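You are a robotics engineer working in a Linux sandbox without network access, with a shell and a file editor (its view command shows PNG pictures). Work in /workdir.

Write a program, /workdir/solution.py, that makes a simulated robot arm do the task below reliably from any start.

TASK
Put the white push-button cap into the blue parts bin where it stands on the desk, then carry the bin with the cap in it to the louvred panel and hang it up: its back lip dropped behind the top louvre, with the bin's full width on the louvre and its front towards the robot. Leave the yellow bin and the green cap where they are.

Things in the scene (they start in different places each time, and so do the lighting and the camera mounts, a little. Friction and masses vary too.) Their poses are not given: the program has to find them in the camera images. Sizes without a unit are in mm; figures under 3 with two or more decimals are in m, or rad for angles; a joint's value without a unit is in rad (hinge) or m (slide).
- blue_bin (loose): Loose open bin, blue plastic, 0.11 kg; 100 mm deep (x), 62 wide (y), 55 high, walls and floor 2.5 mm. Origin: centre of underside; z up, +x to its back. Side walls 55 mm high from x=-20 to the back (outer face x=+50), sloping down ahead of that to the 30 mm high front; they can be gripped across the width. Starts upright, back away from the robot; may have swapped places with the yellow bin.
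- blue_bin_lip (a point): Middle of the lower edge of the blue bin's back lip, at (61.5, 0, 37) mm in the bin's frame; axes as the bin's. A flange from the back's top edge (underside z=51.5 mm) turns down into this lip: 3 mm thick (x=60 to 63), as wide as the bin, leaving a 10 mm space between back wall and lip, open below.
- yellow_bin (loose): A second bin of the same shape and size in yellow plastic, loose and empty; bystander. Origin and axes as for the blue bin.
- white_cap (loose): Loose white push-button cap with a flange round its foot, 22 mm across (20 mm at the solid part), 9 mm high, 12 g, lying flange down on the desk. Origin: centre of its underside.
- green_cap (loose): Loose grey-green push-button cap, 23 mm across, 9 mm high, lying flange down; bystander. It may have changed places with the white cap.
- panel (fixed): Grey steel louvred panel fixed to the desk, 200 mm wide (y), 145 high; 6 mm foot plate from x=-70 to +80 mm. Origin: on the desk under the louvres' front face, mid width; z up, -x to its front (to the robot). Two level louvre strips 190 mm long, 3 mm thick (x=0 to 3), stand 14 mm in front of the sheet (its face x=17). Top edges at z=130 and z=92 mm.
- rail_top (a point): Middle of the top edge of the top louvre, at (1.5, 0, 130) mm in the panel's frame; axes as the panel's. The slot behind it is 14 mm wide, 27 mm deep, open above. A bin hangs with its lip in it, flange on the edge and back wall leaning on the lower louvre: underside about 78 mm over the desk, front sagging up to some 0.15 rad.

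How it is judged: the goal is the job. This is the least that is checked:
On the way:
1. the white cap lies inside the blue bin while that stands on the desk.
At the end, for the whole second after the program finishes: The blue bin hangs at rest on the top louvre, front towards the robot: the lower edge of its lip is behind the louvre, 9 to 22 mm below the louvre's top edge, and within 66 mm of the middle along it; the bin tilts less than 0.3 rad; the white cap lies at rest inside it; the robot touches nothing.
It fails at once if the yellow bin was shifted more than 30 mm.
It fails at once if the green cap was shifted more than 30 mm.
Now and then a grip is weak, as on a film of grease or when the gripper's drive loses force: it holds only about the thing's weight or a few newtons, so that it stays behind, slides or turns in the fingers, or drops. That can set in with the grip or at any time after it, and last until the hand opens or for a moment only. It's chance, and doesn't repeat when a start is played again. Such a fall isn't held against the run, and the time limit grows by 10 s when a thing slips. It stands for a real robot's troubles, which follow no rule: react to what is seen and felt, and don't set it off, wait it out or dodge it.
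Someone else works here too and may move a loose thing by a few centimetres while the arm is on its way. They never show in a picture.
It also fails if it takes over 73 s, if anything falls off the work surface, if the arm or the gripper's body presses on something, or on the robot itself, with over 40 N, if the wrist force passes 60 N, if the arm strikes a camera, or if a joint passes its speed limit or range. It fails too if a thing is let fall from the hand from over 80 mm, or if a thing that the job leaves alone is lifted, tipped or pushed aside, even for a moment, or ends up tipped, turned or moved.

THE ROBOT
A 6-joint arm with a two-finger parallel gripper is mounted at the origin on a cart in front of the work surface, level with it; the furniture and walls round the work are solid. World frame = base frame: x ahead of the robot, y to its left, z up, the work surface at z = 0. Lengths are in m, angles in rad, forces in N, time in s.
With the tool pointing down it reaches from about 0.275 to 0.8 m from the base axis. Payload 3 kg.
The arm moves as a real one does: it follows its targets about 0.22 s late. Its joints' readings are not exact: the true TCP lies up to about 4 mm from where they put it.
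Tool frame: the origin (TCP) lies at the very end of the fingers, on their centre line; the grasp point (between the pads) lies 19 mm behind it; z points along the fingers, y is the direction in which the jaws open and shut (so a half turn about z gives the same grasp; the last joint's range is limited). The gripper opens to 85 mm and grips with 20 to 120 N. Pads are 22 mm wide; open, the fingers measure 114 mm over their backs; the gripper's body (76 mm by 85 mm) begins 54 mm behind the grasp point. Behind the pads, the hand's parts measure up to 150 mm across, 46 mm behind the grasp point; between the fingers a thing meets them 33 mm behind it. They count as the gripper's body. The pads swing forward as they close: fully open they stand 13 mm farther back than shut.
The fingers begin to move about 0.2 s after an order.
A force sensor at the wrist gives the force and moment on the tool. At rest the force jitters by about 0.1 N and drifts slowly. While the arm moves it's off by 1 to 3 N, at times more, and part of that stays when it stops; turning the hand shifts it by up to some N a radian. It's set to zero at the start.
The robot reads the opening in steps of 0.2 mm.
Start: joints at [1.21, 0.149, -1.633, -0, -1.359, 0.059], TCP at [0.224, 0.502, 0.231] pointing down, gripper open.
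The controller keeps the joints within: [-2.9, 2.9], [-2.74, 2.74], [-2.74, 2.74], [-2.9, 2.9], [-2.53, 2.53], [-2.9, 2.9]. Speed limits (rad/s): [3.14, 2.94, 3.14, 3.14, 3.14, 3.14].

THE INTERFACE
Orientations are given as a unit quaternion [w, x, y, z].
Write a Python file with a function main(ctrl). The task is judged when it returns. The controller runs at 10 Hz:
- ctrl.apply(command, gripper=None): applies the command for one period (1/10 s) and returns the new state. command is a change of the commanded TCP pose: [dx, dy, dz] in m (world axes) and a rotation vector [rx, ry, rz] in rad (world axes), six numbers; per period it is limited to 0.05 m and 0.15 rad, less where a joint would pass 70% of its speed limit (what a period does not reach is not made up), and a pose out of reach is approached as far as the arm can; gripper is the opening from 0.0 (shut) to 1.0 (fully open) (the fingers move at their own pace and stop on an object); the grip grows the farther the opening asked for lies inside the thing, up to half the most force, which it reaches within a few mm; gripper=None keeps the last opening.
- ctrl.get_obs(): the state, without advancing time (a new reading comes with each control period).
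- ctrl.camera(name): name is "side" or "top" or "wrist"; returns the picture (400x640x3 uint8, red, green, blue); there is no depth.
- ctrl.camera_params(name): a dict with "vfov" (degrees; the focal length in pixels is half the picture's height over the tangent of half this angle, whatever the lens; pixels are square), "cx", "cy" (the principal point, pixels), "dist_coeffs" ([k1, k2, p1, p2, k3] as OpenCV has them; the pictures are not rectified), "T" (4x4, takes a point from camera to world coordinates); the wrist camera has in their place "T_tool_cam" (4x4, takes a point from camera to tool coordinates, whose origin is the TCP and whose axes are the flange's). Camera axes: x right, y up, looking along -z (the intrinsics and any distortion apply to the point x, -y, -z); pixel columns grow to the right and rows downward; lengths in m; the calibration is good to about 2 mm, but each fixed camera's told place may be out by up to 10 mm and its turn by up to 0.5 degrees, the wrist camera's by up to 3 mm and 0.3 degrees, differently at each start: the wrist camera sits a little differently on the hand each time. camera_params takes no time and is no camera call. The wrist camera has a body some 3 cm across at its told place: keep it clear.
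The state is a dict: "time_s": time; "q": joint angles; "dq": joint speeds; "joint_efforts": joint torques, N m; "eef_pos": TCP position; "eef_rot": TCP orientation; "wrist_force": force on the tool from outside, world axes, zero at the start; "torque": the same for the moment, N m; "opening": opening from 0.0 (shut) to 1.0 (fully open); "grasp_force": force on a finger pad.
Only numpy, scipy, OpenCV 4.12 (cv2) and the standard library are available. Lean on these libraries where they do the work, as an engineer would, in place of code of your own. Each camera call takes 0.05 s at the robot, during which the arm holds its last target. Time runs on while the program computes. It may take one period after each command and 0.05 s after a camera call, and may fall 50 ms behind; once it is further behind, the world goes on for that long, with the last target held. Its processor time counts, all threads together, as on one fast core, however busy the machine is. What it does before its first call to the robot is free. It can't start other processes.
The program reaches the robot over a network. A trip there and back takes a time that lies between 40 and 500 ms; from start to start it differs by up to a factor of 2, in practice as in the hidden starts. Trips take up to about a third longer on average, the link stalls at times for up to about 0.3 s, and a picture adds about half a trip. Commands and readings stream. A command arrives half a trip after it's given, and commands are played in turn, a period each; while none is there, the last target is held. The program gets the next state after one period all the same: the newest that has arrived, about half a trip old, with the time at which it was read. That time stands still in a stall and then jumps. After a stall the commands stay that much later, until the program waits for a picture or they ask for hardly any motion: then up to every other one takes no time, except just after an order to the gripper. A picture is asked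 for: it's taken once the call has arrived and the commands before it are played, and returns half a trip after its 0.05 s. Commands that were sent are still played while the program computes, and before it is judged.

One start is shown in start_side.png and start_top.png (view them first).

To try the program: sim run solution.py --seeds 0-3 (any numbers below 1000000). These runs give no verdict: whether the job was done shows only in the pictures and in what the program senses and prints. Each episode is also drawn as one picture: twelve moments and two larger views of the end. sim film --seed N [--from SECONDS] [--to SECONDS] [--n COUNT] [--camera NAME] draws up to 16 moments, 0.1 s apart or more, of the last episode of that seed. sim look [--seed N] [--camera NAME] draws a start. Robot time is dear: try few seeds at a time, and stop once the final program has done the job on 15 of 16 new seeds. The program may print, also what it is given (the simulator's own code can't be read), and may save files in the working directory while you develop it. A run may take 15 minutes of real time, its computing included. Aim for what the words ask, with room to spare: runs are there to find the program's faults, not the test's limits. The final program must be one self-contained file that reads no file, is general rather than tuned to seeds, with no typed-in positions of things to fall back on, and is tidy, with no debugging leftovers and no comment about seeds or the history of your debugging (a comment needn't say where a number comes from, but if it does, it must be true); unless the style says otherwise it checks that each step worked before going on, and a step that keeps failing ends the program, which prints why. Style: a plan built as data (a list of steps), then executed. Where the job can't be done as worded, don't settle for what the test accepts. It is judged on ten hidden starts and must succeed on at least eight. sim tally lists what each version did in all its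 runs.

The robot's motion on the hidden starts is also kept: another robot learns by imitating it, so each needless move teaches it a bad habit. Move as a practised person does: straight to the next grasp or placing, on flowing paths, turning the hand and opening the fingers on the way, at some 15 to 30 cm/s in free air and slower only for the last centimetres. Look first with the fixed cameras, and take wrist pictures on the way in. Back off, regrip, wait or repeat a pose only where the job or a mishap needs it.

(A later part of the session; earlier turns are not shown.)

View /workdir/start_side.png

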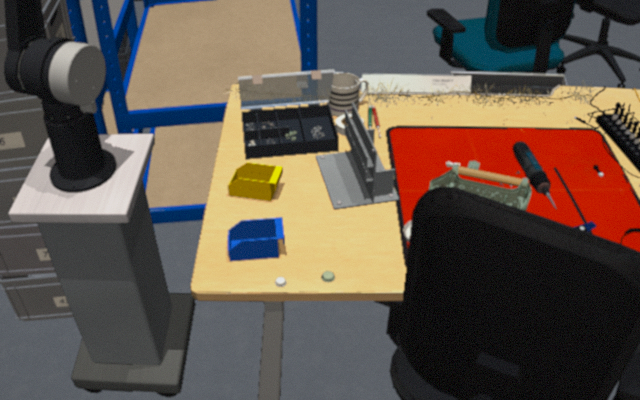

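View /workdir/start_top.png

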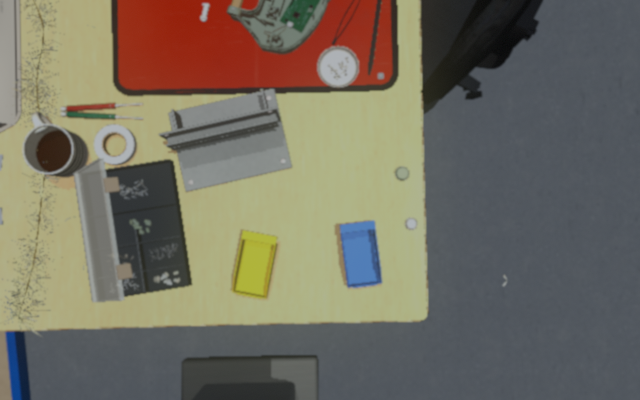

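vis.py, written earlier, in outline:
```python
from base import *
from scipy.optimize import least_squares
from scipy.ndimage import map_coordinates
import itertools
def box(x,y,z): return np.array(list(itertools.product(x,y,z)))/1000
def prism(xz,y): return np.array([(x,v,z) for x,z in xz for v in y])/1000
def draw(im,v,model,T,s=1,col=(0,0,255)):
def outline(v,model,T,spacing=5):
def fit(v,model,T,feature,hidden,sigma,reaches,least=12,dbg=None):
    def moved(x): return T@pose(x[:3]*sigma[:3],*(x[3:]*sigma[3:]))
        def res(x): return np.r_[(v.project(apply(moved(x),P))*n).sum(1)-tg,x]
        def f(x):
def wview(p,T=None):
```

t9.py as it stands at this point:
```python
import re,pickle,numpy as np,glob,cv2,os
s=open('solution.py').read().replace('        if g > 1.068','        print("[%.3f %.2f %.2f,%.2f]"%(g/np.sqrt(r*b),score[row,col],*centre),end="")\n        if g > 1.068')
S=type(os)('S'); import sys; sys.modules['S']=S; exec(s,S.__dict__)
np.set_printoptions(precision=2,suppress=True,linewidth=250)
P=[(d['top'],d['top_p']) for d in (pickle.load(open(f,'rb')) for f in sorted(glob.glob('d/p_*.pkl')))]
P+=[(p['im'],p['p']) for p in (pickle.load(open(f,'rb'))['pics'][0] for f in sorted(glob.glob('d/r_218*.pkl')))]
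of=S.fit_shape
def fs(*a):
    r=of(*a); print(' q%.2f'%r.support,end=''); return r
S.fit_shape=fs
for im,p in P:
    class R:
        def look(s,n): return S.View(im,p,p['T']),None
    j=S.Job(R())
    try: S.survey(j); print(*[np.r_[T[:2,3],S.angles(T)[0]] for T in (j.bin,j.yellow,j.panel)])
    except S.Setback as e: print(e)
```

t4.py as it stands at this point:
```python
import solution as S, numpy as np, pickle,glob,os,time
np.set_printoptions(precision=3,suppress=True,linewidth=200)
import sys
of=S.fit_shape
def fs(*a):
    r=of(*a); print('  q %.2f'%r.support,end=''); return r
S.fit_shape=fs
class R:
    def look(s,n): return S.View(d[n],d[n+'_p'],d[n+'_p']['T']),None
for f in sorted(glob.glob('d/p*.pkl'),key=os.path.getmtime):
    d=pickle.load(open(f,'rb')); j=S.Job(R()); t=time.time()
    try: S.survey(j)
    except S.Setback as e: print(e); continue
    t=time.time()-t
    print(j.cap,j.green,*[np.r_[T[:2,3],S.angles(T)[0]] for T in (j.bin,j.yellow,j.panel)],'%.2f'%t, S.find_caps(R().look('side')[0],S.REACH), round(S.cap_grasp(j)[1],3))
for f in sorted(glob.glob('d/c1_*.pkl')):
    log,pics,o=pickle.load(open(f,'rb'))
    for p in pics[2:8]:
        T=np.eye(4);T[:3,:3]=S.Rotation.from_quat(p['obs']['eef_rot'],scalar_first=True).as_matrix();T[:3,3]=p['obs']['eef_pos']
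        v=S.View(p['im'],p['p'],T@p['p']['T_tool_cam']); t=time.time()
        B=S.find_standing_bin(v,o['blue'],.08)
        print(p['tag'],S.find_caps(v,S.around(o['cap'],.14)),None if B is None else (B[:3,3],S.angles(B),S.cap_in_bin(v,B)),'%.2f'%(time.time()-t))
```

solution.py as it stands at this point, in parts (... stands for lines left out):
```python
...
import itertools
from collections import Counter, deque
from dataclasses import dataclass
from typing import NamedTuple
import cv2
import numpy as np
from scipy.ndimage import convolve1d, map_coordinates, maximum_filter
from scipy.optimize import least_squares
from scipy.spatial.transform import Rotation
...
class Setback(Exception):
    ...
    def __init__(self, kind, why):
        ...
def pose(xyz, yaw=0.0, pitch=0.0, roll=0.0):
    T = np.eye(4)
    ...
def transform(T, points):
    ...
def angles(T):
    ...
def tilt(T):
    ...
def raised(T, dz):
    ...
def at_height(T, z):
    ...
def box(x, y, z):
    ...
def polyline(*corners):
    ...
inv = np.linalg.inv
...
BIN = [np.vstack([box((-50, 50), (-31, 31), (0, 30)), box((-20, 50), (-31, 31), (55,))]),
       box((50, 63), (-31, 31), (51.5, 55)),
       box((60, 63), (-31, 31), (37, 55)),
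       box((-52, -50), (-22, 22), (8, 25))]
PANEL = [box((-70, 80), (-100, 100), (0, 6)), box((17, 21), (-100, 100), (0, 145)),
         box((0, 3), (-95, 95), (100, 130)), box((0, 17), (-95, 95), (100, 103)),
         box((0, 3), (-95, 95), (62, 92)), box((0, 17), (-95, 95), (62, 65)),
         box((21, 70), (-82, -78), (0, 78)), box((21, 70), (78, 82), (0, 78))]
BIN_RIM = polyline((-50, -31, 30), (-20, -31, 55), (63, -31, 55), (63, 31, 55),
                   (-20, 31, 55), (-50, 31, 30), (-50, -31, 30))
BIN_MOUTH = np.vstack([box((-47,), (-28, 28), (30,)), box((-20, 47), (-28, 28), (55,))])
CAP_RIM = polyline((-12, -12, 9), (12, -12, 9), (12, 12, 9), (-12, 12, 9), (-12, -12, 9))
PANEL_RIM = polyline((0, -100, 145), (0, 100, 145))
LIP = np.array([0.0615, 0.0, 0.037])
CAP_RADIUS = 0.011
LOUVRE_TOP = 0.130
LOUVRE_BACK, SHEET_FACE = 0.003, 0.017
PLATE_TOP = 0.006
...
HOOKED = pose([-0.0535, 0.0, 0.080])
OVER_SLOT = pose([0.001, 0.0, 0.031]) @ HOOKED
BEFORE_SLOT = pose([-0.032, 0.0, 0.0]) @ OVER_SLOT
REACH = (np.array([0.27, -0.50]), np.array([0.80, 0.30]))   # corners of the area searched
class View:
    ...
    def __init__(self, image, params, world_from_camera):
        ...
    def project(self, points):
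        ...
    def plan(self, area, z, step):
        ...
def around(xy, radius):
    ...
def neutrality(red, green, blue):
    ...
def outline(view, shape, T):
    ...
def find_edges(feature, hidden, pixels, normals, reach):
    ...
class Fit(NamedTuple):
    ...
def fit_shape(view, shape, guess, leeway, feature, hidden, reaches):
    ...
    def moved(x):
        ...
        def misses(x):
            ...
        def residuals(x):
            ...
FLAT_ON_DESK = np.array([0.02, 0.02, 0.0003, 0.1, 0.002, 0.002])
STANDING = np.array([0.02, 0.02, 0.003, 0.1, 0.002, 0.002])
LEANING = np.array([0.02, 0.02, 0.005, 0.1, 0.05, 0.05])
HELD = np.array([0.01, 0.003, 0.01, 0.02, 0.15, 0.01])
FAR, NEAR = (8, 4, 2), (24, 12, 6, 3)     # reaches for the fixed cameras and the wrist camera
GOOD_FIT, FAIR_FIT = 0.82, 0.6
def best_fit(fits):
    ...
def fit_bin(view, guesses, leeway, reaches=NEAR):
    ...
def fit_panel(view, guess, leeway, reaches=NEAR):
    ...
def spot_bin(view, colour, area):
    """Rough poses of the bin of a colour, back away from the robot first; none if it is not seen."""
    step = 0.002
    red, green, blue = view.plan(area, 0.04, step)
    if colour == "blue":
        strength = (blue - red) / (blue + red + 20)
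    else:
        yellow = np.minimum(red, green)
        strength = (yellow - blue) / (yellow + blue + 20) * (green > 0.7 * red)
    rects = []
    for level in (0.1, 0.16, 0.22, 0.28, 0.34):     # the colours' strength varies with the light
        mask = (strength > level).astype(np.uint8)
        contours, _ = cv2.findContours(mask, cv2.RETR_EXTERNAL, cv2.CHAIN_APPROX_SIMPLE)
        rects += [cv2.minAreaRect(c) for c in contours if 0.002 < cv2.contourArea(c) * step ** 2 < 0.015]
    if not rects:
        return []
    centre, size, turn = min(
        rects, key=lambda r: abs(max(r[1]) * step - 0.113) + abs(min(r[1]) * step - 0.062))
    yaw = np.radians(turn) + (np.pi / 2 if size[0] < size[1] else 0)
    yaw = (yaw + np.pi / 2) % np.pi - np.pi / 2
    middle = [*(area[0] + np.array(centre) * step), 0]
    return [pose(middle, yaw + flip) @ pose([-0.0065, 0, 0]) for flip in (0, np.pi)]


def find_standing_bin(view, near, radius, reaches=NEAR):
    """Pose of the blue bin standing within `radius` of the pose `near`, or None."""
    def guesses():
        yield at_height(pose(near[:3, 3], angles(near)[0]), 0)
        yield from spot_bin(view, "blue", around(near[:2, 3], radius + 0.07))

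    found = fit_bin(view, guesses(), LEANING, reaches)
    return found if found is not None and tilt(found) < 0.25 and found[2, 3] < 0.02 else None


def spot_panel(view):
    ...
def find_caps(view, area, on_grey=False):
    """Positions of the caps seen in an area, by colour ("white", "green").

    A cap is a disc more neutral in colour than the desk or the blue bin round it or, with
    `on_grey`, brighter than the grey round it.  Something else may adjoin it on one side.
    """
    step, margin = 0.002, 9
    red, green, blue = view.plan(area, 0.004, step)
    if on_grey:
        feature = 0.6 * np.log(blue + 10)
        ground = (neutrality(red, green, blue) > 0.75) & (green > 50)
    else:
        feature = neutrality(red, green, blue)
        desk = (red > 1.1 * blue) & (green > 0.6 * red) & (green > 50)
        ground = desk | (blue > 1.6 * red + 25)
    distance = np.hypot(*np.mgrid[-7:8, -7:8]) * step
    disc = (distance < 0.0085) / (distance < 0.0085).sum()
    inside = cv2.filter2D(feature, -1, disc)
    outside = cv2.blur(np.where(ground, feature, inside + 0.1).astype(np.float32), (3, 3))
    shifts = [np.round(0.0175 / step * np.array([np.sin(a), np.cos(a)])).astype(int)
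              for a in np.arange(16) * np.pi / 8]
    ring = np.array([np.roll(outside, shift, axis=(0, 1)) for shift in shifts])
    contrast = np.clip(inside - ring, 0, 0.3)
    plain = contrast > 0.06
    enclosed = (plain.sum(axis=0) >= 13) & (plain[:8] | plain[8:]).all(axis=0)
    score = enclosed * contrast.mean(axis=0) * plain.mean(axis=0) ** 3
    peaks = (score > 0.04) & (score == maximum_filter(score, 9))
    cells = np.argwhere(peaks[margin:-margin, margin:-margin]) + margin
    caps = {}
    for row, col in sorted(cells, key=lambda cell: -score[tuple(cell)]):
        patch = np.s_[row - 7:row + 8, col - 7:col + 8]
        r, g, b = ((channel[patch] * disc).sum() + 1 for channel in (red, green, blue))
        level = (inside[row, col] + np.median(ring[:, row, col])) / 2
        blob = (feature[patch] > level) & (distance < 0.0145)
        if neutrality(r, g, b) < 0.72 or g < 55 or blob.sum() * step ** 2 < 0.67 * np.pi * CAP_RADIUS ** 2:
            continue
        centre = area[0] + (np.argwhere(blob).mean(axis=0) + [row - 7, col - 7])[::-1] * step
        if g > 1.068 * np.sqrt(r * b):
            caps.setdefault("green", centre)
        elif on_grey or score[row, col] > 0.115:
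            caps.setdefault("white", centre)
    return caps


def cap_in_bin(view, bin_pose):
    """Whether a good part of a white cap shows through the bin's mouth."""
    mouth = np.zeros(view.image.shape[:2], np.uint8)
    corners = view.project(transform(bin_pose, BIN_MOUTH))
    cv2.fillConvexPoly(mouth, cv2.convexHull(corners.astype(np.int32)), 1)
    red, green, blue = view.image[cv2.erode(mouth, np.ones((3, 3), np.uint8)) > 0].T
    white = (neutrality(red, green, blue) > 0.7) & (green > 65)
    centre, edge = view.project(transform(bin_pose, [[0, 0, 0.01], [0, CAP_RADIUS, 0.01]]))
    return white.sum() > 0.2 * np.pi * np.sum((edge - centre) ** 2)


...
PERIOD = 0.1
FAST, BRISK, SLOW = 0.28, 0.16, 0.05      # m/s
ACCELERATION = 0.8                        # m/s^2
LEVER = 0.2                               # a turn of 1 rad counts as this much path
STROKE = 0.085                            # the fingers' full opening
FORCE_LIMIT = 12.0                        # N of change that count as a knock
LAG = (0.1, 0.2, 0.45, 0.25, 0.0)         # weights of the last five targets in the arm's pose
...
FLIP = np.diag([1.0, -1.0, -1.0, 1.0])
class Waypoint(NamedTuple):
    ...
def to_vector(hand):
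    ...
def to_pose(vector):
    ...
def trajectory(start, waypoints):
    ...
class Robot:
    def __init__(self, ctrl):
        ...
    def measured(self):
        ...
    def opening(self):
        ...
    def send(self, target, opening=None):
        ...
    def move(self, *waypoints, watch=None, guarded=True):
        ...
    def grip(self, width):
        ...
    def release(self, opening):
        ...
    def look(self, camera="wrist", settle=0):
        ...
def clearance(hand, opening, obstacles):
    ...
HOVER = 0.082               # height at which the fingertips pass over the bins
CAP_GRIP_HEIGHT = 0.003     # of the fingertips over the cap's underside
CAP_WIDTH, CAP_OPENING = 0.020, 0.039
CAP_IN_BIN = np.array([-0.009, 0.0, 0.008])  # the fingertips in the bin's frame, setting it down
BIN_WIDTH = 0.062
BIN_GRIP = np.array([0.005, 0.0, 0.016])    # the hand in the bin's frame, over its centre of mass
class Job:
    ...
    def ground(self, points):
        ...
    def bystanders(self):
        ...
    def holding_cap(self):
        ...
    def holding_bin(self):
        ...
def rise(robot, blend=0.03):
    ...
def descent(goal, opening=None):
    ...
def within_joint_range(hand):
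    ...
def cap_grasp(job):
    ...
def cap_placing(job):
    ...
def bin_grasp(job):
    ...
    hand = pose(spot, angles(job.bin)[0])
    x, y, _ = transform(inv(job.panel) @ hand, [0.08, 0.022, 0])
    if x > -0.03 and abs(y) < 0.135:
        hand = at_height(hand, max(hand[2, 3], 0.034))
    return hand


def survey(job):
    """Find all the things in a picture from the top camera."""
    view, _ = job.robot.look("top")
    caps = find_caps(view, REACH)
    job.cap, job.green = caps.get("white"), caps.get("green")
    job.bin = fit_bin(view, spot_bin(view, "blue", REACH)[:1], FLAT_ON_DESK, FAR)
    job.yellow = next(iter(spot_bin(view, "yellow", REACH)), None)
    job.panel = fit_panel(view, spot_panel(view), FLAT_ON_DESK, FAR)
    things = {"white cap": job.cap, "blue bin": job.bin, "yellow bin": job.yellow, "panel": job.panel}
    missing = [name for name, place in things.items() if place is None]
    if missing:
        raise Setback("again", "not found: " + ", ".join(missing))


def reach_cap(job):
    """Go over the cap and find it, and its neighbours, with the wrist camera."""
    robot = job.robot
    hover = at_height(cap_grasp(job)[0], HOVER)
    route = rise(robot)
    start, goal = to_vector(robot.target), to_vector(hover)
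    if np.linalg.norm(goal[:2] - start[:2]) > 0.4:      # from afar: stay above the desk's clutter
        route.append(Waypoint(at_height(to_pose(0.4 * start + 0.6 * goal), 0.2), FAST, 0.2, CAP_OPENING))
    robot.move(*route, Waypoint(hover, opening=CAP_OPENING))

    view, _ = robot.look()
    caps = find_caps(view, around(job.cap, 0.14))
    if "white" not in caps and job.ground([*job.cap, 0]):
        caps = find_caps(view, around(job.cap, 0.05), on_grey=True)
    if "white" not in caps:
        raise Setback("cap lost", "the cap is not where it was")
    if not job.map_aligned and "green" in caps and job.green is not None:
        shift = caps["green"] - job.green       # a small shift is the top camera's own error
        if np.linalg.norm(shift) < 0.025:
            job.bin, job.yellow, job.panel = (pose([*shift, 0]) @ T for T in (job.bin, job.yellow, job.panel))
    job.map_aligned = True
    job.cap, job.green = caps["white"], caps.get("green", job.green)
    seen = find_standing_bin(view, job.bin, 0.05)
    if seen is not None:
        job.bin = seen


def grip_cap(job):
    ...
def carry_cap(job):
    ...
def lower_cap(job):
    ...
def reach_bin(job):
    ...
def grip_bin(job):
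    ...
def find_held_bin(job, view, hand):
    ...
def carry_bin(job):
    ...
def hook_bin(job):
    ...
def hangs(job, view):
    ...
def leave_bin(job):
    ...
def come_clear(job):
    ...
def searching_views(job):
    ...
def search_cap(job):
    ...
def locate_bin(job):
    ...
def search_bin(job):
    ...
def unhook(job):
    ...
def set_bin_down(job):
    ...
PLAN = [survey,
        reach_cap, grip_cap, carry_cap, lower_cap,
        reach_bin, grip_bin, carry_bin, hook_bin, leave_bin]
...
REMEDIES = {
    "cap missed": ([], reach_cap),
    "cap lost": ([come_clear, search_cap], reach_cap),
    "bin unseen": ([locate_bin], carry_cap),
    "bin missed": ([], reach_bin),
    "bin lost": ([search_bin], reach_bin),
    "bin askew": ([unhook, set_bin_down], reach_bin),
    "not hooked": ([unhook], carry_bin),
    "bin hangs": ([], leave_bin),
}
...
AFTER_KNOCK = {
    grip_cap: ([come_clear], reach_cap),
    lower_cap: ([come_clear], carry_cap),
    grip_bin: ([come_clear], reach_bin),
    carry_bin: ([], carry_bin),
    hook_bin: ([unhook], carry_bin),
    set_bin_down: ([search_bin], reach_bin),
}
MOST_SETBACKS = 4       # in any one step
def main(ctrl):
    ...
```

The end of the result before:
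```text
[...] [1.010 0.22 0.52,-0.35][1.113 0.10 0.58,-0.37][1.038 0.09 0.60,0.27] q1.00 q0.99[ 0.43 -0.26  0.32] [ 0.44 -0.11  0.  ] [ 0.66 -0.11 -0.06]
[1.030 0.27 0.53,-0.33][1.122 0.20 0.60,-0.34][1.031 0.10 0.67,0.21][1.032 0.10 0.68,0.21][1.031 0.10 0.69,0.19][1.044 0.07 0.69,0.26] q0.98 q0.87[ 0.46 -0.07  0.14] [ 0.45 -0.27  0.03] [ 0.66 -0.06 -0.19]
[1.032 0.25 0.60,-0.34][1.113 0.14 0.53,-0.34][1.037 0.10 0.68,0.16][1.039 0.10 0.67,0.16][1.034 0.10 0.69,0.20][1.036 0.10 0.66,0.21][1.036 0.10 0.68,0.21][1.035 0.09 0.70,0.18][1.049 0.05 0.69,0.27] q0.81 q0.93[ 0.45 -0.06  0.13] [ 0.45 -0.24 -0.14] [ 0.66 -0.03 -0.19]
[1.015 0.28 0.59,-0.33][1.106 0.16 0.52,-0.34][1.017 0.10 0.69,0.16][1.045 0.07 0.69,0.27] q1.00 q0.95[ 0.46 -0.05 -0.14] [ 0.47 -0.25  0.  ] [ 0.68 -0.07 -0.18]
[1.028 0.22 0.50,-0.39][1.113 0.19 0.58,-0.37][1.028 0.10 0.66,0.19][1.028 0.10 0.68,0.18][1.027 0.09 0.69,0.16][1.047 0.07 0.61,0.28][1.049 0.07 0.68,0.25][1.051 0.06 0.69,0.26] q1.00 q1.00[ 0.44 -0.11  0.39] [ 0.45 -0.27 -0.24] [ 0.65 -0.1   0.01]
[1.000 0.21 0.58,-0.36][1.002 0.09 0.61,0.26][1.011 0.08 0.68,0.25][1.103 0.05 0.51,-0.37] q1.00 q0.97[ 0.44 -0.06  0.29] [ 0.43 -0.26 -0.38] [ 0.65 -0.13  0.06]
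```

```bash
cd /workdir; python3 - <<'E'
s=open('solution.py').read()
def rep(a,b):
    global s
    assert a in s,a
    s=s.replace(a,b)
a=s.index('    rects = []\n'); b=s.index('    yaw = np.radians(turn)')
s=s[:a]+'''
    def misfit(rect):
        return abs(max(rect[1]) * step - 0.113) + abs(min(rect[1]) * step - 0.062)

    rects = []
    for level in (0.34, 0.28, 0.22, 0.16, 0.1):     # the colours' strength varies with the light
        mask = (strength > level).astype(np.uint8)
        contours, _ = cv2.findContours(mask, cv2.RETR_EXTERNAL, cv2.CHAIN_APPROX_SIMPLE)
        rects += [cv2.minAreaRect(c) for c in contours if 0.002 < cv2.contourArea(c) * step ** 2 < 0.015]
        if any(misfit(rect) < 0.02 for rect in rects):
            break
    if not rects:
        return []
    centre, size, turn = min(rects, key=misfit)
'''+s[b:]
rep('''    enclosed = (plain.sum(axis=0) >= 13) & (plain[:8] | plain[8:]).all(axis=0)
''','''    enclosed = (plain.sum(axis=0) >= 12) & ((plain != np.roll(plain, 1, axis=0)).sum(axis=0) <= 2)
''')
rep('''    caps = {}
    for row''','''    discs = []
    for row''')
a=s.index('        if g > 1.068'); b=s.index('def cap_in_bin')
s=s[:a]+'''        discs.append((centre, g / np.sqrt(r * b), score[row, col]))

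    # With both caps in sight they are told apart by comparison, which a colour cast cannot upset.
    greenness = [disc[1] for disc in discs[:2]]
    limit = np.clip(np.mean(greenness), 1.04, 1.11) if discs and np.ptp(greenness) > 0.045 else 1.078
    caps = {}
    for centre, greenness, clarity in discs:
        if greenness > limit:
            caps.setdefault("green", centre)
        elif on_grey or clarity > 0.09:
            caps.setdefault("white", centre)
    return caps


'''+s[b:]
rep("greenness = [disc[1] for disc in discs[:2]]","pair = [greenness for _, greenness, _ in discs[:2]]")
rep("np.clip(np.mean(greenness), 1.04, 1.11) if discs and np.ptp(greenness)","np.clip(np.mean(pair), 1.04, 1.11) if pair and np.ptp(pair)")
a=s.index('def survey'); b=s.index('def reach_cap')
s=s[:a]+'''def survey(job):
    """Find all the things with the top camera, and with the side camera any that it misses."""
    for camera in ("top", "side"):
        view, _ = job.robot.look(camera)
        if job.cap is None:
            caps = find_caps(view, REACH)
            job.cap, job.green = caps.get("white"), caps.get("green")
        if job.bin is None:
            job.bin = fit_bin(view, spot_bin(view, "blue", REACH)[:1], FLAT_ON_DESK, FAR)
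        if job.yellow is None:
            job.yellow = next(iter(spot_bin(view, "yellow", REACH)), None)
        if job.panel is None:
            job.panel = fit_panel(view, spot_panel(view), FLAT_ON_DESK, FAR)
        things = {"white cap": job.cap, "blue bin": job.bin, "yellow bin": job.yellow, "panel": job.panel}
        missing = [name for name, place in things.items() if place is None]
        if not missing:
            return
    raise Setback("again", "not found: " + ", ".join(missing))


'''+s[b:]
open('solution.py','w').write(s)
t=open('t9.py').read()
t=t.replace("""'        if g > 1.068','        print("[%.3f %.2f %.2f,%.2f]"%(g/np.sqrt(r*b),score[row,col],*centre),end="")\\n        if g > 1.068'""","""'        discs.append','        print("[%.3f %.2f %.2f,%.2f]"%(g/np.sqrt(r*b),score[row,col],*centre),end="")\\n        discs.append'""")
t=t.replace("print(*[np.r_","print(j.cap,j.green,*[np.r_")
t+='''
print('side only')
for f in sorted(glob.glob('d/p_*.pkl'))[:12]:
    d=pickle.load(open(f,'rb')); im,p=d['side'],d['side_p']; j=S.Job(R())
    try: S.survey(j); print(j.cap,j.green,*[np.r_[T[:2,3],S.angles(T)[0]] for T in (j.bin,j.yellow,j.panel)])
    except S.Setback as e: print(e)
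print('wrist')
for f in sorted(glob.glob('d/r_218*.pkl')):
    p=pickle.load(open(f,'rb'))['pics'][1]
    if p['name']=='wrist': print(S.find_caps(S.View(p['im'],p['p'],p['T']),S.around(p['hand'][:2,3],.14)).keys())
'''
open('t9.py','w').write(t)
E
OPENBLAS_NUM_THREADS=1 python3 t9.py | cut -c1-230
```

```text
[1.030 0.25 0.59,-0.36][1.114 0.12 0.51,-0.37] q1.00 q0.93[ 0.59 -0.36] [ 0.51 -0.37] [ 0.45 -0.09  0.34] [ 0.45 -0.29 -0.23] [ 0.67 -0.09 -0.2 ]
[1.011 0.27 0.50,-0.35][1.103 0.15 0.59,-0.35][1.017 0.10 0.67,0.24][1.015 0.06 0.75,-0.01] q1.00 q0.82[ 0.5  -0.35] [ 0.59 -0.35] [ 0.46 -0.27  0.02] [ 0.44 -0.07  0.  ] [ 0.68 -0.11  0.04]
[1.020 0.25 0.60,-0.34][1.100 0.19 0.53,-0.34] q1.00 q0.99[ 0.6  -0.34] [ 0.53 -0.34] [ 0.47 -0.27  0.14] [ 0.46 -0.08 -0.19] [ 0.66 -0.07 -0.09]
[1.009 0.22 0.58,-0.32][1.105 0.10 0.53,-0.35][1.027 0.09 0.68,0.27][1.015 0.08 0.67,0.26] q0.88 q0.96[ 0.58 -0.32] [ 0.53 -0.35] [ 0.46 -0.08  0.2 ] [ 0.45 -0.25  0.  ] [ 0.65 -0.11  0.16]
[1.024 0.24 0.51,-0.36][1.114 0.19 0.58,-0.34] q0.78 q0.86[ 0.51 -0.36] [ 0.58 -0.34] [ 0.43 -0.07  0.05] [ 0.44 -0.25 -0.08] [ 0.66 -0.06 -0.16]
[1.011 0.23 0.60,-0.33][1.112 0.10 0.52,-0.35][1.024 0.08 0.68,0.26] q1.00 q0.98[ 0.6  -0.33] [ 0.52 -0.35] [ 0.46 -0.25  0.12] [ 0.45 -0.08  0.03] [ 0.68 -0.02 -0.  ]
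[1.025 0.26 0.59,-0.36][1.112 0.18 0.50,-0.37][1.034 0.07 0.62,0.26] q1.00 q0.92[ 0.59 -0.36] [ 0.5  -0.37] [ 0.46 -0.1  -0.09] [ 0.44 -0.28 -0.37] [ 0.68 -0.15 -0.02]
[1.005 0.23 0.50,-0.36][1.112 0.11 0.59,-0.38][1.027 0.09 0.61,0.27][1.011 0.07 0.67,0.23] q1.00 q0.94[ 0.5  -0.36] [ 0.59 -0.38] [ 0.43 -0.26  0.39] [ 0.44 -0.11 -0.27] [ 0.67 -0.1   0.11]
[1.038 0.29 0.50,-0.35][1.128 0.19 0.59,-0.35][1.044 0.07 0.62,0.26][1.043 0.07 0.67,0.24][1.047 0.05 0.72,0.03] q1.00 q0.83[ 0.5  -0.35] [ 0.59 -0.35] [ 0.44 -0.27  0.34] [ 0.44 -0.1  -0.07] [ 0.68 -0.08 -0.07]
[1.026 0.26 0.50,-0.36][1.113 0.16 0.58,-0.37][1.044 0.05 0.70,0.05] q1.00 q0.98[ 0.5  -0.36] [ 0.58 -0.37] [ 0.44 -0.11  0.1 ] [ 0.44 -0.26 -0.09] [ 0.66 -0.06 -0.07]
[1.035 0.27 0.58,-0.35][1.129 0.20 0.50,-0.36] q1.00 q0.74 q0.71 q0.75 q0.72 q0.72[ 0.58 -0.35] [ 0.5  -0.36] [ 0.42 -0.07  0.22] [ 0.42 -0.27 -0.24] [ 0.66 -0.09  0.  ]
[1.032 0.24 0.51,-0.37][1.120 0.20 0.59,-0.35][1.042 0.07 0.68,0.24][1.035 0.06 0.70,0.27] q1.00 q1.00[ 0.51 -0.37] [ 0.59 -0.35] [ 0.45 -0.1   0.37] [ 0.44 -0.28  0.  ] [ 0.65 -0.14  0.06]
[1.039 0.29 0.53,-0.33][1.116 0.21 0.60,-0.32][1.036 0.09 0.68,0.26] q1.00 q0.95[ 0.53 -0.33] [ 0.6  -0.32] [ 0.43 -0.07 -0.03] [ 0.44 -0.25  0.1 ] [ 0.65 -0.04 -0.21]
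[1.008 0.22 0.61,-0.36][1.105 0.09 0.51,-0.36] q1.00 q1.00[ 0.61 -0.36] [ 0.51 -0.36] [ 0.44 -0.25 -0.1 ] [ 0.45 -0.05  0.  ] [ 0.65 -0.13  0.05]
[1.005 0.19 0.49,-0.37][1.109 0.09 0.57,-0.35] q1.00 q0.92[ 0.49 -0.37] [ 0.57 -0.35] [ 0.44 -0.08  0.1 ] [ 0.44 -0.29 -0.4 ] [ 0.66 -0.14  0.09]
[1.005 0.20 0.60,-0.34][1.108 0.09 0.50,-0.36] q1.00 q0.93[ 0.6  -0.34] [ 0.5  -0.36] [ 0.43 -0.27  0.04] [ 0.42 -0.1  -0.29] [ 0.66 -0.08  0.15]
[1.014 0.20 0.52,-0.36][1.116 0.08 0.59,-0.34] q1.00 q0.98[ 0.52 -0.36] [ 0.59 -0.34] [ 0.43 -0.25  0.12] [ 0.44 -0.07 -0.3 ] [ 0.64 -0.04  0.19]
[1.026 0.26 0.52,-0.34][1.113 0.19 0.58,-0.35][1.040 0.07 0.68,0.26] q1.00 q0.80 q0.80 q0.80 q0.80 q0.80[ 0.52 -0.34] [ 0.58 -0.35] [ 0.43 -0.25  0.03] [ 0.44 -0.08 -0.22] [ 0.67 -0.12 -0.07]
[1.011 0.27 0.51,-0.36][1.111 0.16 0.59,-0.34][1.030 0.09 0.67,0.25][1.018 0.08 0.67,0.25] q1.00 q0.93[ 0.51 -0.36] [ 0.59 -0.34] [ 0.44 -0.25  0.35] [ 0.44 -0.1   0.08] [ 0.67 -0.04 -0.13]
[1.017 0.26 0.58,-0.35][1.108 0.17 0.52,-0.34][1.018 0.08 0.67,0.26] q1.00 q0.91[ 0.58 -0.35] [ 0.52 -0.34] [ 0.45 -0.09 -0.19] [ 0.45 -0.24  0.12] [ 0.68 -0.05 -0.16]
[1.007 0.19 0.51,-0.37][1.012 0.07 0.67,0.23] q1.00 q0.81 q0.52 q0.81 q0.82 q0.82[ 0.51 -0.37] None [ 0.45 -0.09  0.02] [ 0.46 -0.27 -0.12] [ 0.67 -0.15  0.07]
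[1.022 0.26 0.50,-0.35][1.106 0.18 0.58,-0.36] q1.00 q0.94[ 0.5  -0.35] [ 0.58 -0.36] [ 0.43 -0.29  0.03] [ 0.44 -0.08  0.  ] [ 0.66 -0.12  0.04]
[1.044 0.25 0.58,-0.37][1.115 0.17 0.49,-0.35] q1.00 q0.93[ 0.58 -0.37] [ 0.49 -0.35] [ 0.44 -0.08 -0.16] [ 0.45 -0.25 -0.03] [ 0.66 -0.13 -0.13]
[1.024 0.26 0.51,-0.34][1.117 0.21 0.59,-0.33] q1.00 q0.88[ 0.51 -0.34] [ 0.59 -0.33] [ 0.46 -0.24 -0.03] [ 0.44 -0.06 -0.24] [ 0.67 -0.13 -0.13]
[1.020 0.25 0.50,-0.37][1.109 0.21 0.58,-0.34] q1.00 q0.97[ 0.5  -0.37] [ 0.58 -0.34] [ 0.42 -0.06 -0.12] [ 0.45 -0.26 -0.09] [ 0.63 -0.09 -0.21]
[1.025 0.26 0.59,-0.33][1.107 0.18 0.52,-0.35] q0.81 q0.91[ 0.59 -0.33] [ 0.52 -0.35] [ 0.45 -0.07  0.24] [ 0.44 -0.25 -0.36] [ 0.67 -0.1   0.17]
[1.007 0.22 0.51,-0.35][1.108 0.12 0.60,-0.35][1.021 0.07 0.62,0.27][1.019 0.07 0.67,0.25] q1.00 q0.99[ 0.51 -0.35] [ 0.6  -0.35] [ 0.46 -0.24 -0.14] [ 0.44 -0.08 -0.08] [ 0.65 -0.03 -0.15]
[1.030 0.26 0.52,-0.34][1.107 0.18 0.59,-0.34] q1.00 q0.89[ 0.52 -0.34] [ 0.59 -0.34] [ 0.47 -0.24 -0.2 ] [ 0.44 -0.06  0.09] [ 0.68 -0.04 -0.11]
[1.015 0.14 0.53,-0.37] q1.00 q0.94[ 0.53 -0.37] None [ 0.45 -0.09  0.  ] [ 0.44 -0.24  0.11] [ 0.67 -0.05 -0.2 ]
[1.064 0.28 0.52,-0.34][1.127 0.16 0.58,-0.36] q1.00 q0.76 q0.75 q0.74 q0.75 q0.75[ 0.52 -0.34] [ 0.58 -0.36] [ 0.43 -0.08  0.16] [ 0.44 -0.27 -0.05] [ 0.66 -0.12 -0.06]
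[1.010 0.22 0.52,-0.35][1.113 0.10 0.58,-0.37][1.040 0.09 0.61,0.27][1.021 0.08 0.66,0.24] q1.00 q0.99[ 0.52 -0.35] [ 0.58 -0.37] [ 0.43 -0.26  0.32] [ 0.44 -0.11  0.  ] [ 0.66 -0.11 -0.06]
[1.030 0.27 0.53,-0.33][1.122 0.20 0.60,-0.34] q0.98 q0.87[ 0.53 -0.33] [ 0.6  -0.34] [ 0.46 -0.07  0.14] [ 0.45 -0.27  0.03] [ 0.66 -0.06 -0.19]
[1.032 0.25 0.60,-0.34][1.113 0.14 0.53,-0.34] q0.84 q0.93[ 0.6  -0.34] [ 0.53 -0.34] [ 0.45 -0.06  0.13] [ 0.45 -0.24 -0.14] [ 0.66 -0.03 -0.19]
[1.015 0.28 0.59,-0.33][1.106 0.16 0.52,-0.34] q1.00 q0.95[ 0.59 -0.33] [ 0.52 -0.34] [ 0.46 -0.05 -0.14] [ 0.47 -0.25  0.  ] [ 0.68 -0.07 -0.18]
[1.028 0.22 0.50,-0.39][1.113 0.19 0.58,-0.37] q1.00 q1.00[ 0.5  -0.39] [ 0.58 -0.37] [ 0.44 -0.11  0.39] [ 0.45 -0.27 -0.24] [ 0.65 -0.1   0.01]
[1.000 0.21 0.58,-0.36][1.103 0.05 0.51,-0.37] q1.00 q0.97[ 0.58 -0.36] [ 0.51 -0.37] [ 0.44 -0.06  0.29] [ 0.43 -0.26 -0.38] [ 0.65 -0.13  0.06]
side only
[1.048 0.30 0.59,-0.35][1.049 0.30 0.59,-0.35][1.049 0.30 0.59,-0.35][1.160 0.21 0.51,-0.36][1.039 0.07 0.38,0.26] q0.00 q0.72 q0.73 q0.72 q0.72 q0.72 q0.00not found: blue bin
[1.041 0.30 0.50,-0.35][1.041 0.30 0.50,-0.35][1.042 0.30 0.50,-0.36][1.157 0.24 0.59,-0.36][1.026 0.15 0.32,0.18][0.965 0.10 0.31,0.28][1.008 0.09 0.75,0.06][1.026 0.08 0.69,0.11][1.026 0.08 0.38,0.25][1.024 0.05 0.32,-0.20] q0.0
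[1.030 0.29 0.58,-0.37][1.130 0.25 0.52,-0.36][1.037 0.16 0.70,-0.20][1.002 0.15 0.76,-0.24] q0.00 q0.77 q0.77 q0.78 q0.78 q0.77 q0.00not found: blue bin
[1.007 0.30 0.57,-0.32][1.134 0.18 0.51,-0.35][1.000 0.14 0.30,0.23][0.999 0.11 0.75,-0.21][0.995 0.09 0.76,-0.20][0.966 0.07 0.50,-0.04][0.996 0.04 0.70,-0.08] q0.00 q0.89 q0.00not found: blue bin
[1.027 0.30 0.52,-0.37][1.151 0.24 0.58,-0.34][0.936 0.21 0.49,-0.05][1.053 0.17 0.71,0.26][0.984 0.13 0.31,0.21][1.141 0.10 0.71,0.23][1.002 0.05 0.32,-0.18] q0.00 q0.80 q0.80 q0.79 q0.80 q0.79 q0.00not found: blue bin
[1.030 0.30 0.60,-0.36][1.030 0.30 0.60,-0.36][1.153 0.20 0.51,-0.38][1.033 0.12 0.33,0.18][1.003 0.08 0.39,0.26][1.014 0.05 0.33,-0.20] q0.00 q0.85 q0.00not found: blue bin
[1.030 0.30 0.59,-0.36][1.155 0.24 0.50,-0.38][0.988 0.15 0.32,0.18][0.960 0.12 0.32,0.28][1.029 0.11 0.70,0.06][0.928 0.08 0.51,-0.10] q0.00 q0.77 q0.76 q0.77 q0.77 q0.77 q0.00not found: blue bin
[1.023 0.30 0.50,-0.36][1.023 0.30 0.50,-0.36][1.145 0.20 0.58,-0.37][1.082 0.13 0.71,0.25][1.008 0.11 0.31,0.19][1.043 0.08 0.72,0.07] q0.00 q0.73 q0.41 q0.73 q0.73 q0.73 q0.00not found: blue bin
[1.022 0.30 0.51,-0.33][1.142 0.24 0.60,-0.34][1.090 0.16 0.73,0.24][0.986 0.14 0.33,0.22][1.006 0.09 0.72,0.17][1.018 0.06 0.39,0.28] q0.00 q0.82 q0.00not found: blue bin
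[1.022 0.30 0.51,-0.34][1.146 0.22 0.58,-0.35][1.021 0.07 0.38,0.28][0.984 0.05 0.32,-0.18] q0.00 q0.90 q0.00not found: blue bin
[1.029 0.30 0.60,-0.36][1.144 0.25 0.52,-0.37][0.943 0.21 0.50,-0.04][0.963 0.14 0.32,0.18][0.936 0.14 0.33,0.28][1.025 0.08 0.71,0.12][0.997 0.05 0.33,-0.21] q0.00 q0.73 q0.77 q0.74 q0.73 q0.76 q0.00not found: blue bin
[1.054 0.29 0.52,-0.36][1.164 0.26 0.60,-0.35][0.981 0.16 0.32,0.20] q0.00 q0.96 q0.00not found: blue bin
wrist
[1.004 0.27 0.51,-0.37][1.093 0.24 0.59,-0.34]dict_keys(['white', 'green'])
[1.013 0.28 0.60,-0.34][1.098 0.22 0.52,-0.36]dict_keys(['white', 'green'])
[1.005 0.26 0.51,-0.36][1.089 0.19 0.60,-0.36]dict_keys(['white', 'green'])
[1.097 0.19 0.58,-0.34][1.012 0.13 0.50,-0.37]dict_keys(['green', 'white'])
[1.040 0.27 0.53,-0.34][1.120 0.19 0.60,-0.37][1.019 0.07 0.48,-0.38]dict_keys(['white', 'green'])
[1.015 0.28 0.54,-0.35][1.096 0.17 0.59,-0.36]dict_keys(['white', 'green'])
[1.025 0.30 0.56,-0.33][1.125 0.25 0.60,-0.35][1.013 0.09 0.49,-0.37]dict_keys(['white', 'green'])
[1.025 0.29 0.59,-0.34][1.099 0.21 0.52,-0.35][1.006 0.09 0.55,-0.36]dict_keys(['white', 'green'])
[1.010 0.30 0.59,-0.33][1.009 0.30 0.59,-0.33][1.009 0.30 0.59,-0.33][1.097 0.22 0.51,-0.34][1.016 0.04 0.70,-0.42]dict_keys(['white', 'green'])
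[1.017 0.26 0.48,-0.36][1.104 0.22 0.58,-0.36]dict_keys(['white', 'green'])
[1.019 0.30 0.58,-0.36][1.107 0.19 0.51,-0.37]dict_keys(['white', 'green'])
```

```bash
cd /workdir; python3 - <<'E'
s=open('solution.py').read()
def rep(a,b):
    global s
    assert a in s,a
    s=s.replace(a,b)
rep("contrast = np.clip(inside - ring, 0, 0.3)","contrast = 0.4 * np.tanh(np.clip(inside - ring, 0, None) / 0.4)")
rep("& (distance < 0.0145)","& (green[patch] > 50) & (distance < 0.0145)")
rep("clarity > 0.09","clarity > 0.085")
open('solution.py','w').write(s)
E
OPENBLAS_NUM_THREADS=1 python3 t9.py | tail -11| cut -c1-230
cat > t10.py <<'E'
import pickle,numpy as np,glob,cv2,os
import solution as S
from vis import draw
np.set_printoptions(precision=3,suppress=True,linewidth=250)
for f in sorted(glob.glob('d/p_*.pkl'))[:8]:
    d=pickle.load(open(f,'rb')); v=S.View(d['side'],d['side_p'],d['side_p']['T']); t=S.View(d['top'],d['top_p'],d['top_p']['T'])
    T=S.spot_bin(t,'blue',S.REACH)[0]; G=S.spot_bin(v,'blue',S.REACH)[0]
    print(T[:2,3],S.angles(T)[0].round(2),G[:2,3],S.angles(G)[0].round(2),[round(S.fit_shape(v,S.BIN,X,S.FLAT_ON_DESK,v.coolness,v.is_black,S.FAR).support,2) for X in (T,G)],len(S.outline(v,S.BIN,T)[0]))
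E
python3 t10.py
```

```text
[1.004 0.24 0.51,-0.37][1.093 0.21 0.59,-0.34]dict_keys(['white', 'green'])
[1.013 0.24 0.60,-0.34][1.098 0.20 0.52,-0.36]dict_keys(['white', 'green'])
[1.005 0.23 0.51,-0.36][1.089 0.17 0.60,-0.36]dict_keys(['white', 'green'])
[1.097 0.18 0.58,-0.34][1.012 0.12 0.50,-0.37]dict_keys(['green', 'white'])
[1.038 0.24 0.53,-0.34][1.120 0.18 0.60,-0.37]dict_keys(['white', 'green'])
[1.015 0.24 0.54,-0.35][1.096 0.16 0.59,-0.36]dict_keys(['white', 'green'])
[1.025 0.26 0.56,-0.33][1.125 0.22 0.60,-0.35]dict_keys(['white', 'green'])
[1.025 0.26 0.59,-0.34][1.099 0.19 0.52,-0.35][1.006 0.08 0.55,-0.36]dict_keys(['white', 'green'])
[1.009 0.26 0.59,-0.33][1.097 0.20 0.51,-0.34][1.016 0.04 0.70,-0.42]dict_keys(['white', 'green'])
[1.017 0.23 0.48,-0.36][1.104 0.20 0.58,-0.36]dict_keys(['white', 'green'])
[1.019 0.25 0.58,-0.36][1.107 0.18 0.51,-0.37]dict_keys(['white', 'green'])
[ 0.456 -0.093] 0.4 [0.3   0.183] -1.57 [np.float64(1.0), 0.0] 45
[ 0.46  -0.273] 0.0 [0.302 0.179] -1.57 [np.float64(0.94), 0.0] 51
[ 0.469 -0.267] 0.14 [0.305 0.169] -1.57 [np.float64(1.0), 0.0] 53
[ 0.457 -0.079] 0.21 [0.294 0.23 ] -1.57 [np.float64(1.0), 0.0] 47
[ 0.43  -0.069] 0.06 [0.301 0.205] -1.57 [np.float64(1.0), 0.0] 47
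[ 0.457 -0.254] 0.11 [0.307 0.183] -1.57 [np.float64(1.0), 0.0] 50
[ 0.457 -0.101] -0.09 [0.305 0.178] -1.57 [np.float64(1.0), 0.0] 44
[ 0.435 -0.26 ] 0.39 [0.301 0.19 ] -1.57 [np.float64(0.91), 0.0] 52
```

```bash
cd /workdir; python3 - <<'E'
s=open('solution.py').read()
def rep(a,b):
    global s
    assert a in s,a
    s=s.replace(a,b)
a=s.index('    if not rects:\n'); b=s.index('def find_standing_bin')
s=s[:a]+'''    poses = []
    for centre, size, turn in sorted(rects, key=misfit):
        middle = area[0] + np.array(centre) * step
        if all(np.linalg.norm(middle - other[:2, 3]) > 0.04 for other in poses):
            yaw = np.radians(turn) + (np.pi / 2 if size[0] < size[1] else 0)
            yaw = (yaw + np.pi / 2) % np.pi - np.pi / 2
            poses.append(pose([*middle, 0], yaw) @ pose([-0.0065, 0, 0]))
    return poses[:3]


'''+s[b:]
rep('"""Rough poses of the bin of a colour, back away from the robot first; none if it is not seen."""','"""Rough poses, back away from the robot, of the patches that may be the bin of a colour."""')
rep('''        yield from spot_bin(view, "blue", around(near[:2, 3], radius + 0.07))
''','''        spots = spot_bin(view, "blue", around(near[:2, 3], radius + 0.07))
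        for turn, spot in itertools.product((0, np.pi, 0.5, -0.5), spots):
            yield spot @ pose([0, 0, 0], turn)
''')
rep('spot_bin(view, "blue", REACH)[:1]','spot_bin(view, "blue", REACH)')
open('solution.py','w').write(s)
E
OPENBLAS_NUM_THREADS=1 python3 t9.py | sed 's/\[[01]\.[0-9]* [0-9.]* [0-9.,-]*\]//g' | sed -n '1,5p;28,50p' | cut -c1-200
cat > inj.py <<'E'

# ---- dev fault injection: the fingers are parted for a moment during a step
_FAULT=__FAULT__
_cur=[None,0,False]
_send=Robot.send
def _snd(self,target,opening=None):
    import sys
    f=sys._getframe(); names=[]
    while f: names.append(f.f_code.co_name); f=f.f_back
    if _FAULT[0] in names and not _cur[2]:
        _cur[1]+=1
        k=_cur[1]-_FAULT[1]
        if 0<=k<_FAULT[2]: opening=_FAULT[3]
        elif k==_FAULT[2]: opening=0.; _cur[2]=True; print('injected',self.state['time_s'])
    _send(self,target,opening)
Robot.send=_snd
E
cat > gi.sh <<'E'
n=dev_$1.py; cat solution.py rec.py inj.py | sed "s/__FAULT__/$2/" > $n; sim run $n --seeds $1 | sed "s/peaks (.*limit)://"; rm $n
E
sh gi.sh 30 "('carry_cap',9,3,.03)" > o1 & sh gi.sh 31 "('carry_bin',3,3,.072)" > o2 &  sh gi.sh 32 "('carry_bin',12,3,.072)" > o3 & sh gi.sh 33 "('hook_bin',1,3,.072)" > o4; wait; cat o1 o2 o3 o4
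```

```text
 q1.00 q0.93[ 0.59 -0.36] [ 0.51 -0.37] [ 0.45 -0.09  0.34] [ 0.45 -0.29 -0.23] [ 0.67 -0.09 -0.2 ]
 q1.00 q0.82[ 0.5  -0.35] [ 0.59 -0.35] [ 0.46 -0.27  0.02] [ 0.44 -0.07  0.  ] [ 0.68 -0.11  0.04]
 q1.00 q0.99[ 0.6  -0.34] [ 0.53 -0.34] [ 0.47 -0.27  0.14] [ 0.46 -0.08 -0.19] [ 0.66 -0.07 -0.09]
 q0.88 q0.96[ 0.58 -0.32] [ 0.53 -0.35] [ 0.46 -0.08  0.2 ] [ 0.45 -0.25  0.  ] [ 0.65 -0.11  0.16]
 q0.78 q0.86[ 0.51 -0.36] [ 0.58 -0.34] [ 0.43 -0.07  0.05] [ 0.44 -0.25 -0.08] [ 0.66 -0.06 -0.16]
 q1.00 q0.89[ 0.52 -0.34] [ 0.59 -0.34] [ 0.47 -0.24 -0.2 ] [ 0.44 -0.06  0.09] [ 0.68 -0.04 -0.11]
 q1.00 q0.94[ 0.53 -0.37] None [ 0.45 -0.09  0.  ] [ 0.44 -0.24  0.11] [ 0.67 -0.05 -0.2 ]
 q1.00 q0.76 q0.75 q0.74 q0.75 q0.75[ 0.52 -0.34] [ 0.58 -0.36] [ 0.43 -0.08  0.16] [ 0.44 -0.27 -0.05] [ 0.66 -0.12 -0.06]
 q1.00 q0.99[ 0.52 -0.35] [ 0.58 -0.37] [ 0.43 -0.26  0.32] [ 0.44 -0.11  0.  ] [ 0.66 -0.11 -0.06]
 q0.98 q0.87[ 0.53 -0.33] [ 0.6  -0.34] [ 0.46 -0.07  0.14] [ 0.45 -0.27  0.03] [ 0.66 -0.06 -0.19]
 q0.84 q0.93[ 0.6  -0.34] [ 0.53 -0.34] [ 0.45 -0.06  0.13] [ 0.45 -0.24 -0.14] [ 0.66 -0.03 -0.19]
 q1.00 q0.95[ 0.59 -0.33] [ 0.52 -0.34] [ 0.46 -0.05 -0.14] [ 0.47 -0.25  0.  ] [ 0.68 -0.07 -0.18]
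 q1.00 q1.00[ 0.5  -0.39] [ 0.58 -0.37] [ 0.44 -0.11  0.39] [ 0.45 -0.27 -0.24] [ 0.65 -0.1   0.01]
 q1.00 q0.97[ 0.58 -0.36] [ 0.51 -0.37] [ 0.44 -0.06  0.29] [ 0.43 -0.26 -0.38] [ 0.65 -0.13  0.06]
side only
 q0.00 q0.00 q1.00 q0.72 q0.73 q0.72 q0.72 q0.72[ 0.59 -0.35] [ 0.51 -0.36] [ 0.45 -0.09  0.3 ] [ 0.45 -0.3   1.34] [ 0.67 -0.09 -0.19]
 q0.00 q0.45 q0.49 q0.71 q0.71 q0.71 q0.71 q0.72 q0.00 q0.45 q0.49not found: blue bin
 q0.00 q1.00 q0.77 q0.77 q0.78 q0.78 q0.77[ 0.58 -0.37] [ 0.52 -0.36] [ 0.46 -0.29  0.13] [ 0.46 -0.13  1.39] [ 0.64 -0.1  -0.08]
 q0.00 q0.50 q0.00 q0.89 q0.00 q0.50 q0.00not found: blue bin
 q0.00 q0.41 q0.00 q0.80 q0.80 q0.79 q0.80 q0.79 q0.00 q0.41 q0.00not found: blue bin
 q0.00 q0.56 q0.45 q0.85 q0.00 q0.56 q0.45not found: blue bin
 q0.00 q1.00 q0.77 q0.76 q0.77 q0.77 q0.77[ 0.59 -0.36] [ 0.5  -0.38] [ 0.46 -0.11 -0.09] [ 0.44 -0.3  -0.35] [ 0.68 -0.16 -0.01]
 q0.00 q0.00 q0.94 q0.73 q0.41 q0.73 q0.73 q0.73[ 0.5  -0.36] [ 0.58 -0.37] [ 0.43 -0.26  0.36] [ 0.44 -0.13  1.33] [ 0.66 -0.1   0.13]
 q0.00 q0.39 q1.00 q0.82[ 0.51 -0.33] [ 0.6  -0.34] [ 0.45 -0.25  0.33] [ 0.45 -0.11  1.5 ] [ 0.69 -0.06 -0.07]
 q0.00 q0.44 q0.44 q0.90 q0.00 q0.44 q0.44not found: blue bin
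 q0.00 q0.52 q0.00 q0.73 q0.77 q0.74 q0.73 q0.76 q0.00 q0.52 q0.00not found: blue bin
 q0.00 q0.47 q1.00 q0.96[ 0.52 -0.36] [ 0.6  -0.35] [ 0.46 -0.09  0.37] [ 0.45 -0.28 -1.54] [ 0.65 -0.13  0.07]
wrist
seed 30: ran (25.45 s, 0.47 s of it while the program computed)
   {'wrist_N': 25.94, 'joint_speed': 0.42}
  printed:
    injected 7.4167
    8.0 s, carry_cap: the cap has slipped out of the fingers
    Done: the bin hangs on the top louvre with the cap in it.
    d/r_218506_2362.pkl 0B1.00 0P1.00 1B0.00 4B0.99 5B0.85 6B0.88 7B0.98 7P0.91 8B0.98 9B0.99
    lip [-24.5   3.3 152.3] [ 0.007 -0.013 -0.007]; lip [  9.2  -0.7 122.5] [-0.002 -0.002 -0.001]; lip [  3.6  -1.  117.1] [-0.004 -0.144  0.001]; 
seed 30 drawn, picture: /workdir/pics/film_67_30.png
1 run
seed 31: ran (24.75 s, 0.68 s of it while the program computed)
   {'wrist_N': 23.12, 'joint_speed': 0.42}; upsets: ['white_cap was moved 18 mm at 3.7 s']
  printed:
    injected 13.7833
    14.4 s, carry_bin: the bin has slipped out of the fingers
    Done: the bin hangs on the top louvre with the cap in it.
    d/r_218494_2366.pkl 0B1.00 0P0.73 0P0.69 0P0.72 0P0.73 0P0.72 1B1.00 2B0.85 3B0.92 4B0.13 4B0.89 5B0.96 6B0.95 6P0.86 7B0.96 8B0.88
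    lip [-20.5  -1.1 149.9] [-0.006 -0.014 -0.001]; lip [  8.6   0.3 119.7] [ 0.001 -0.011 -0.004]; lip [  4.8  -0.1 116.6] [-0.    -0.14  -0.003]; 
seed 31 drawn, picture: /workdir/pics/film_68_31.png
1 run
seed 32: stopped at 19.76 s: the arm or the gripper's body pressed on something with over 40 N (gripper body on organiser_c10) (19.76 s, 0.65 s of it while the program computed)
   {'wrist_N': 41.24, 'joint_speed': 0.42}
  printed:
    injected 15.5583
    16.0 s, carry_bin: the bin is not seen as it was gripped
    16.2 s, set_bin_down: the bin has slipped out of the fingers
    17.9 s, reach_bin: the cap is not in the bin
    d/r_218499_2370.pkl 0B0.84 0P0.99 1B0.00 2B0.88 3B0.97 4B0.52 4B0.49 4B0.43 4B0.49 4B0.44 4B0.44 4B0.54 5B1.00 6B0.93
    lip [-42.6  -5.5 128.9] [-0.075 -0.615  0.025]; lip [-38.7  -4.9  44.4] [-0.065 -0.067  0.013]; lip [-38.7  -5.5  43.7] [-0.066 -0.073 -0.002]; 
seed 32 drawn, picture: /workdir/pics/film_69_32.png
1 run
seed 33: ran (29.47 s, 0.37 s of it while the program computed)
   {'wrist_N': 29.84, 'joint_speed': 0.43}; upsets: ['white_cap was moved 18 mm at 3.7 s']
  printed:
    6.8 s, carry_cap: the cap has slipped out of the fingers
    injected 19.7917
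    20.3 s, hook_bin: the bin has slipped out of the fingers
    Done: the bin hangs on the top louvre with the cap in it.
    d/r_218523_2363.pkl 0B1.00 0P1.00 1B0.99 3B1.00 4B0.86 5B0.97 6B0.93 6P0.92 7B0.31 7B0.45 8B0.14 8B0.84 9B0.97 10B0.97 10P0.88 11B0.92 12B0.86
    lip [-23.9  -2.9 146.9] [-0.014 -0.006 -0.005]; lip [  7.9   0.3 120. ] [ 0.001 -0.007 -0.004]; lip [  5.7   0.  117.5] [-0.005 -0.14  -0.004]; 
seed 33 drawn, picture: /workdir/pics/film_66_33.png
1 run
```

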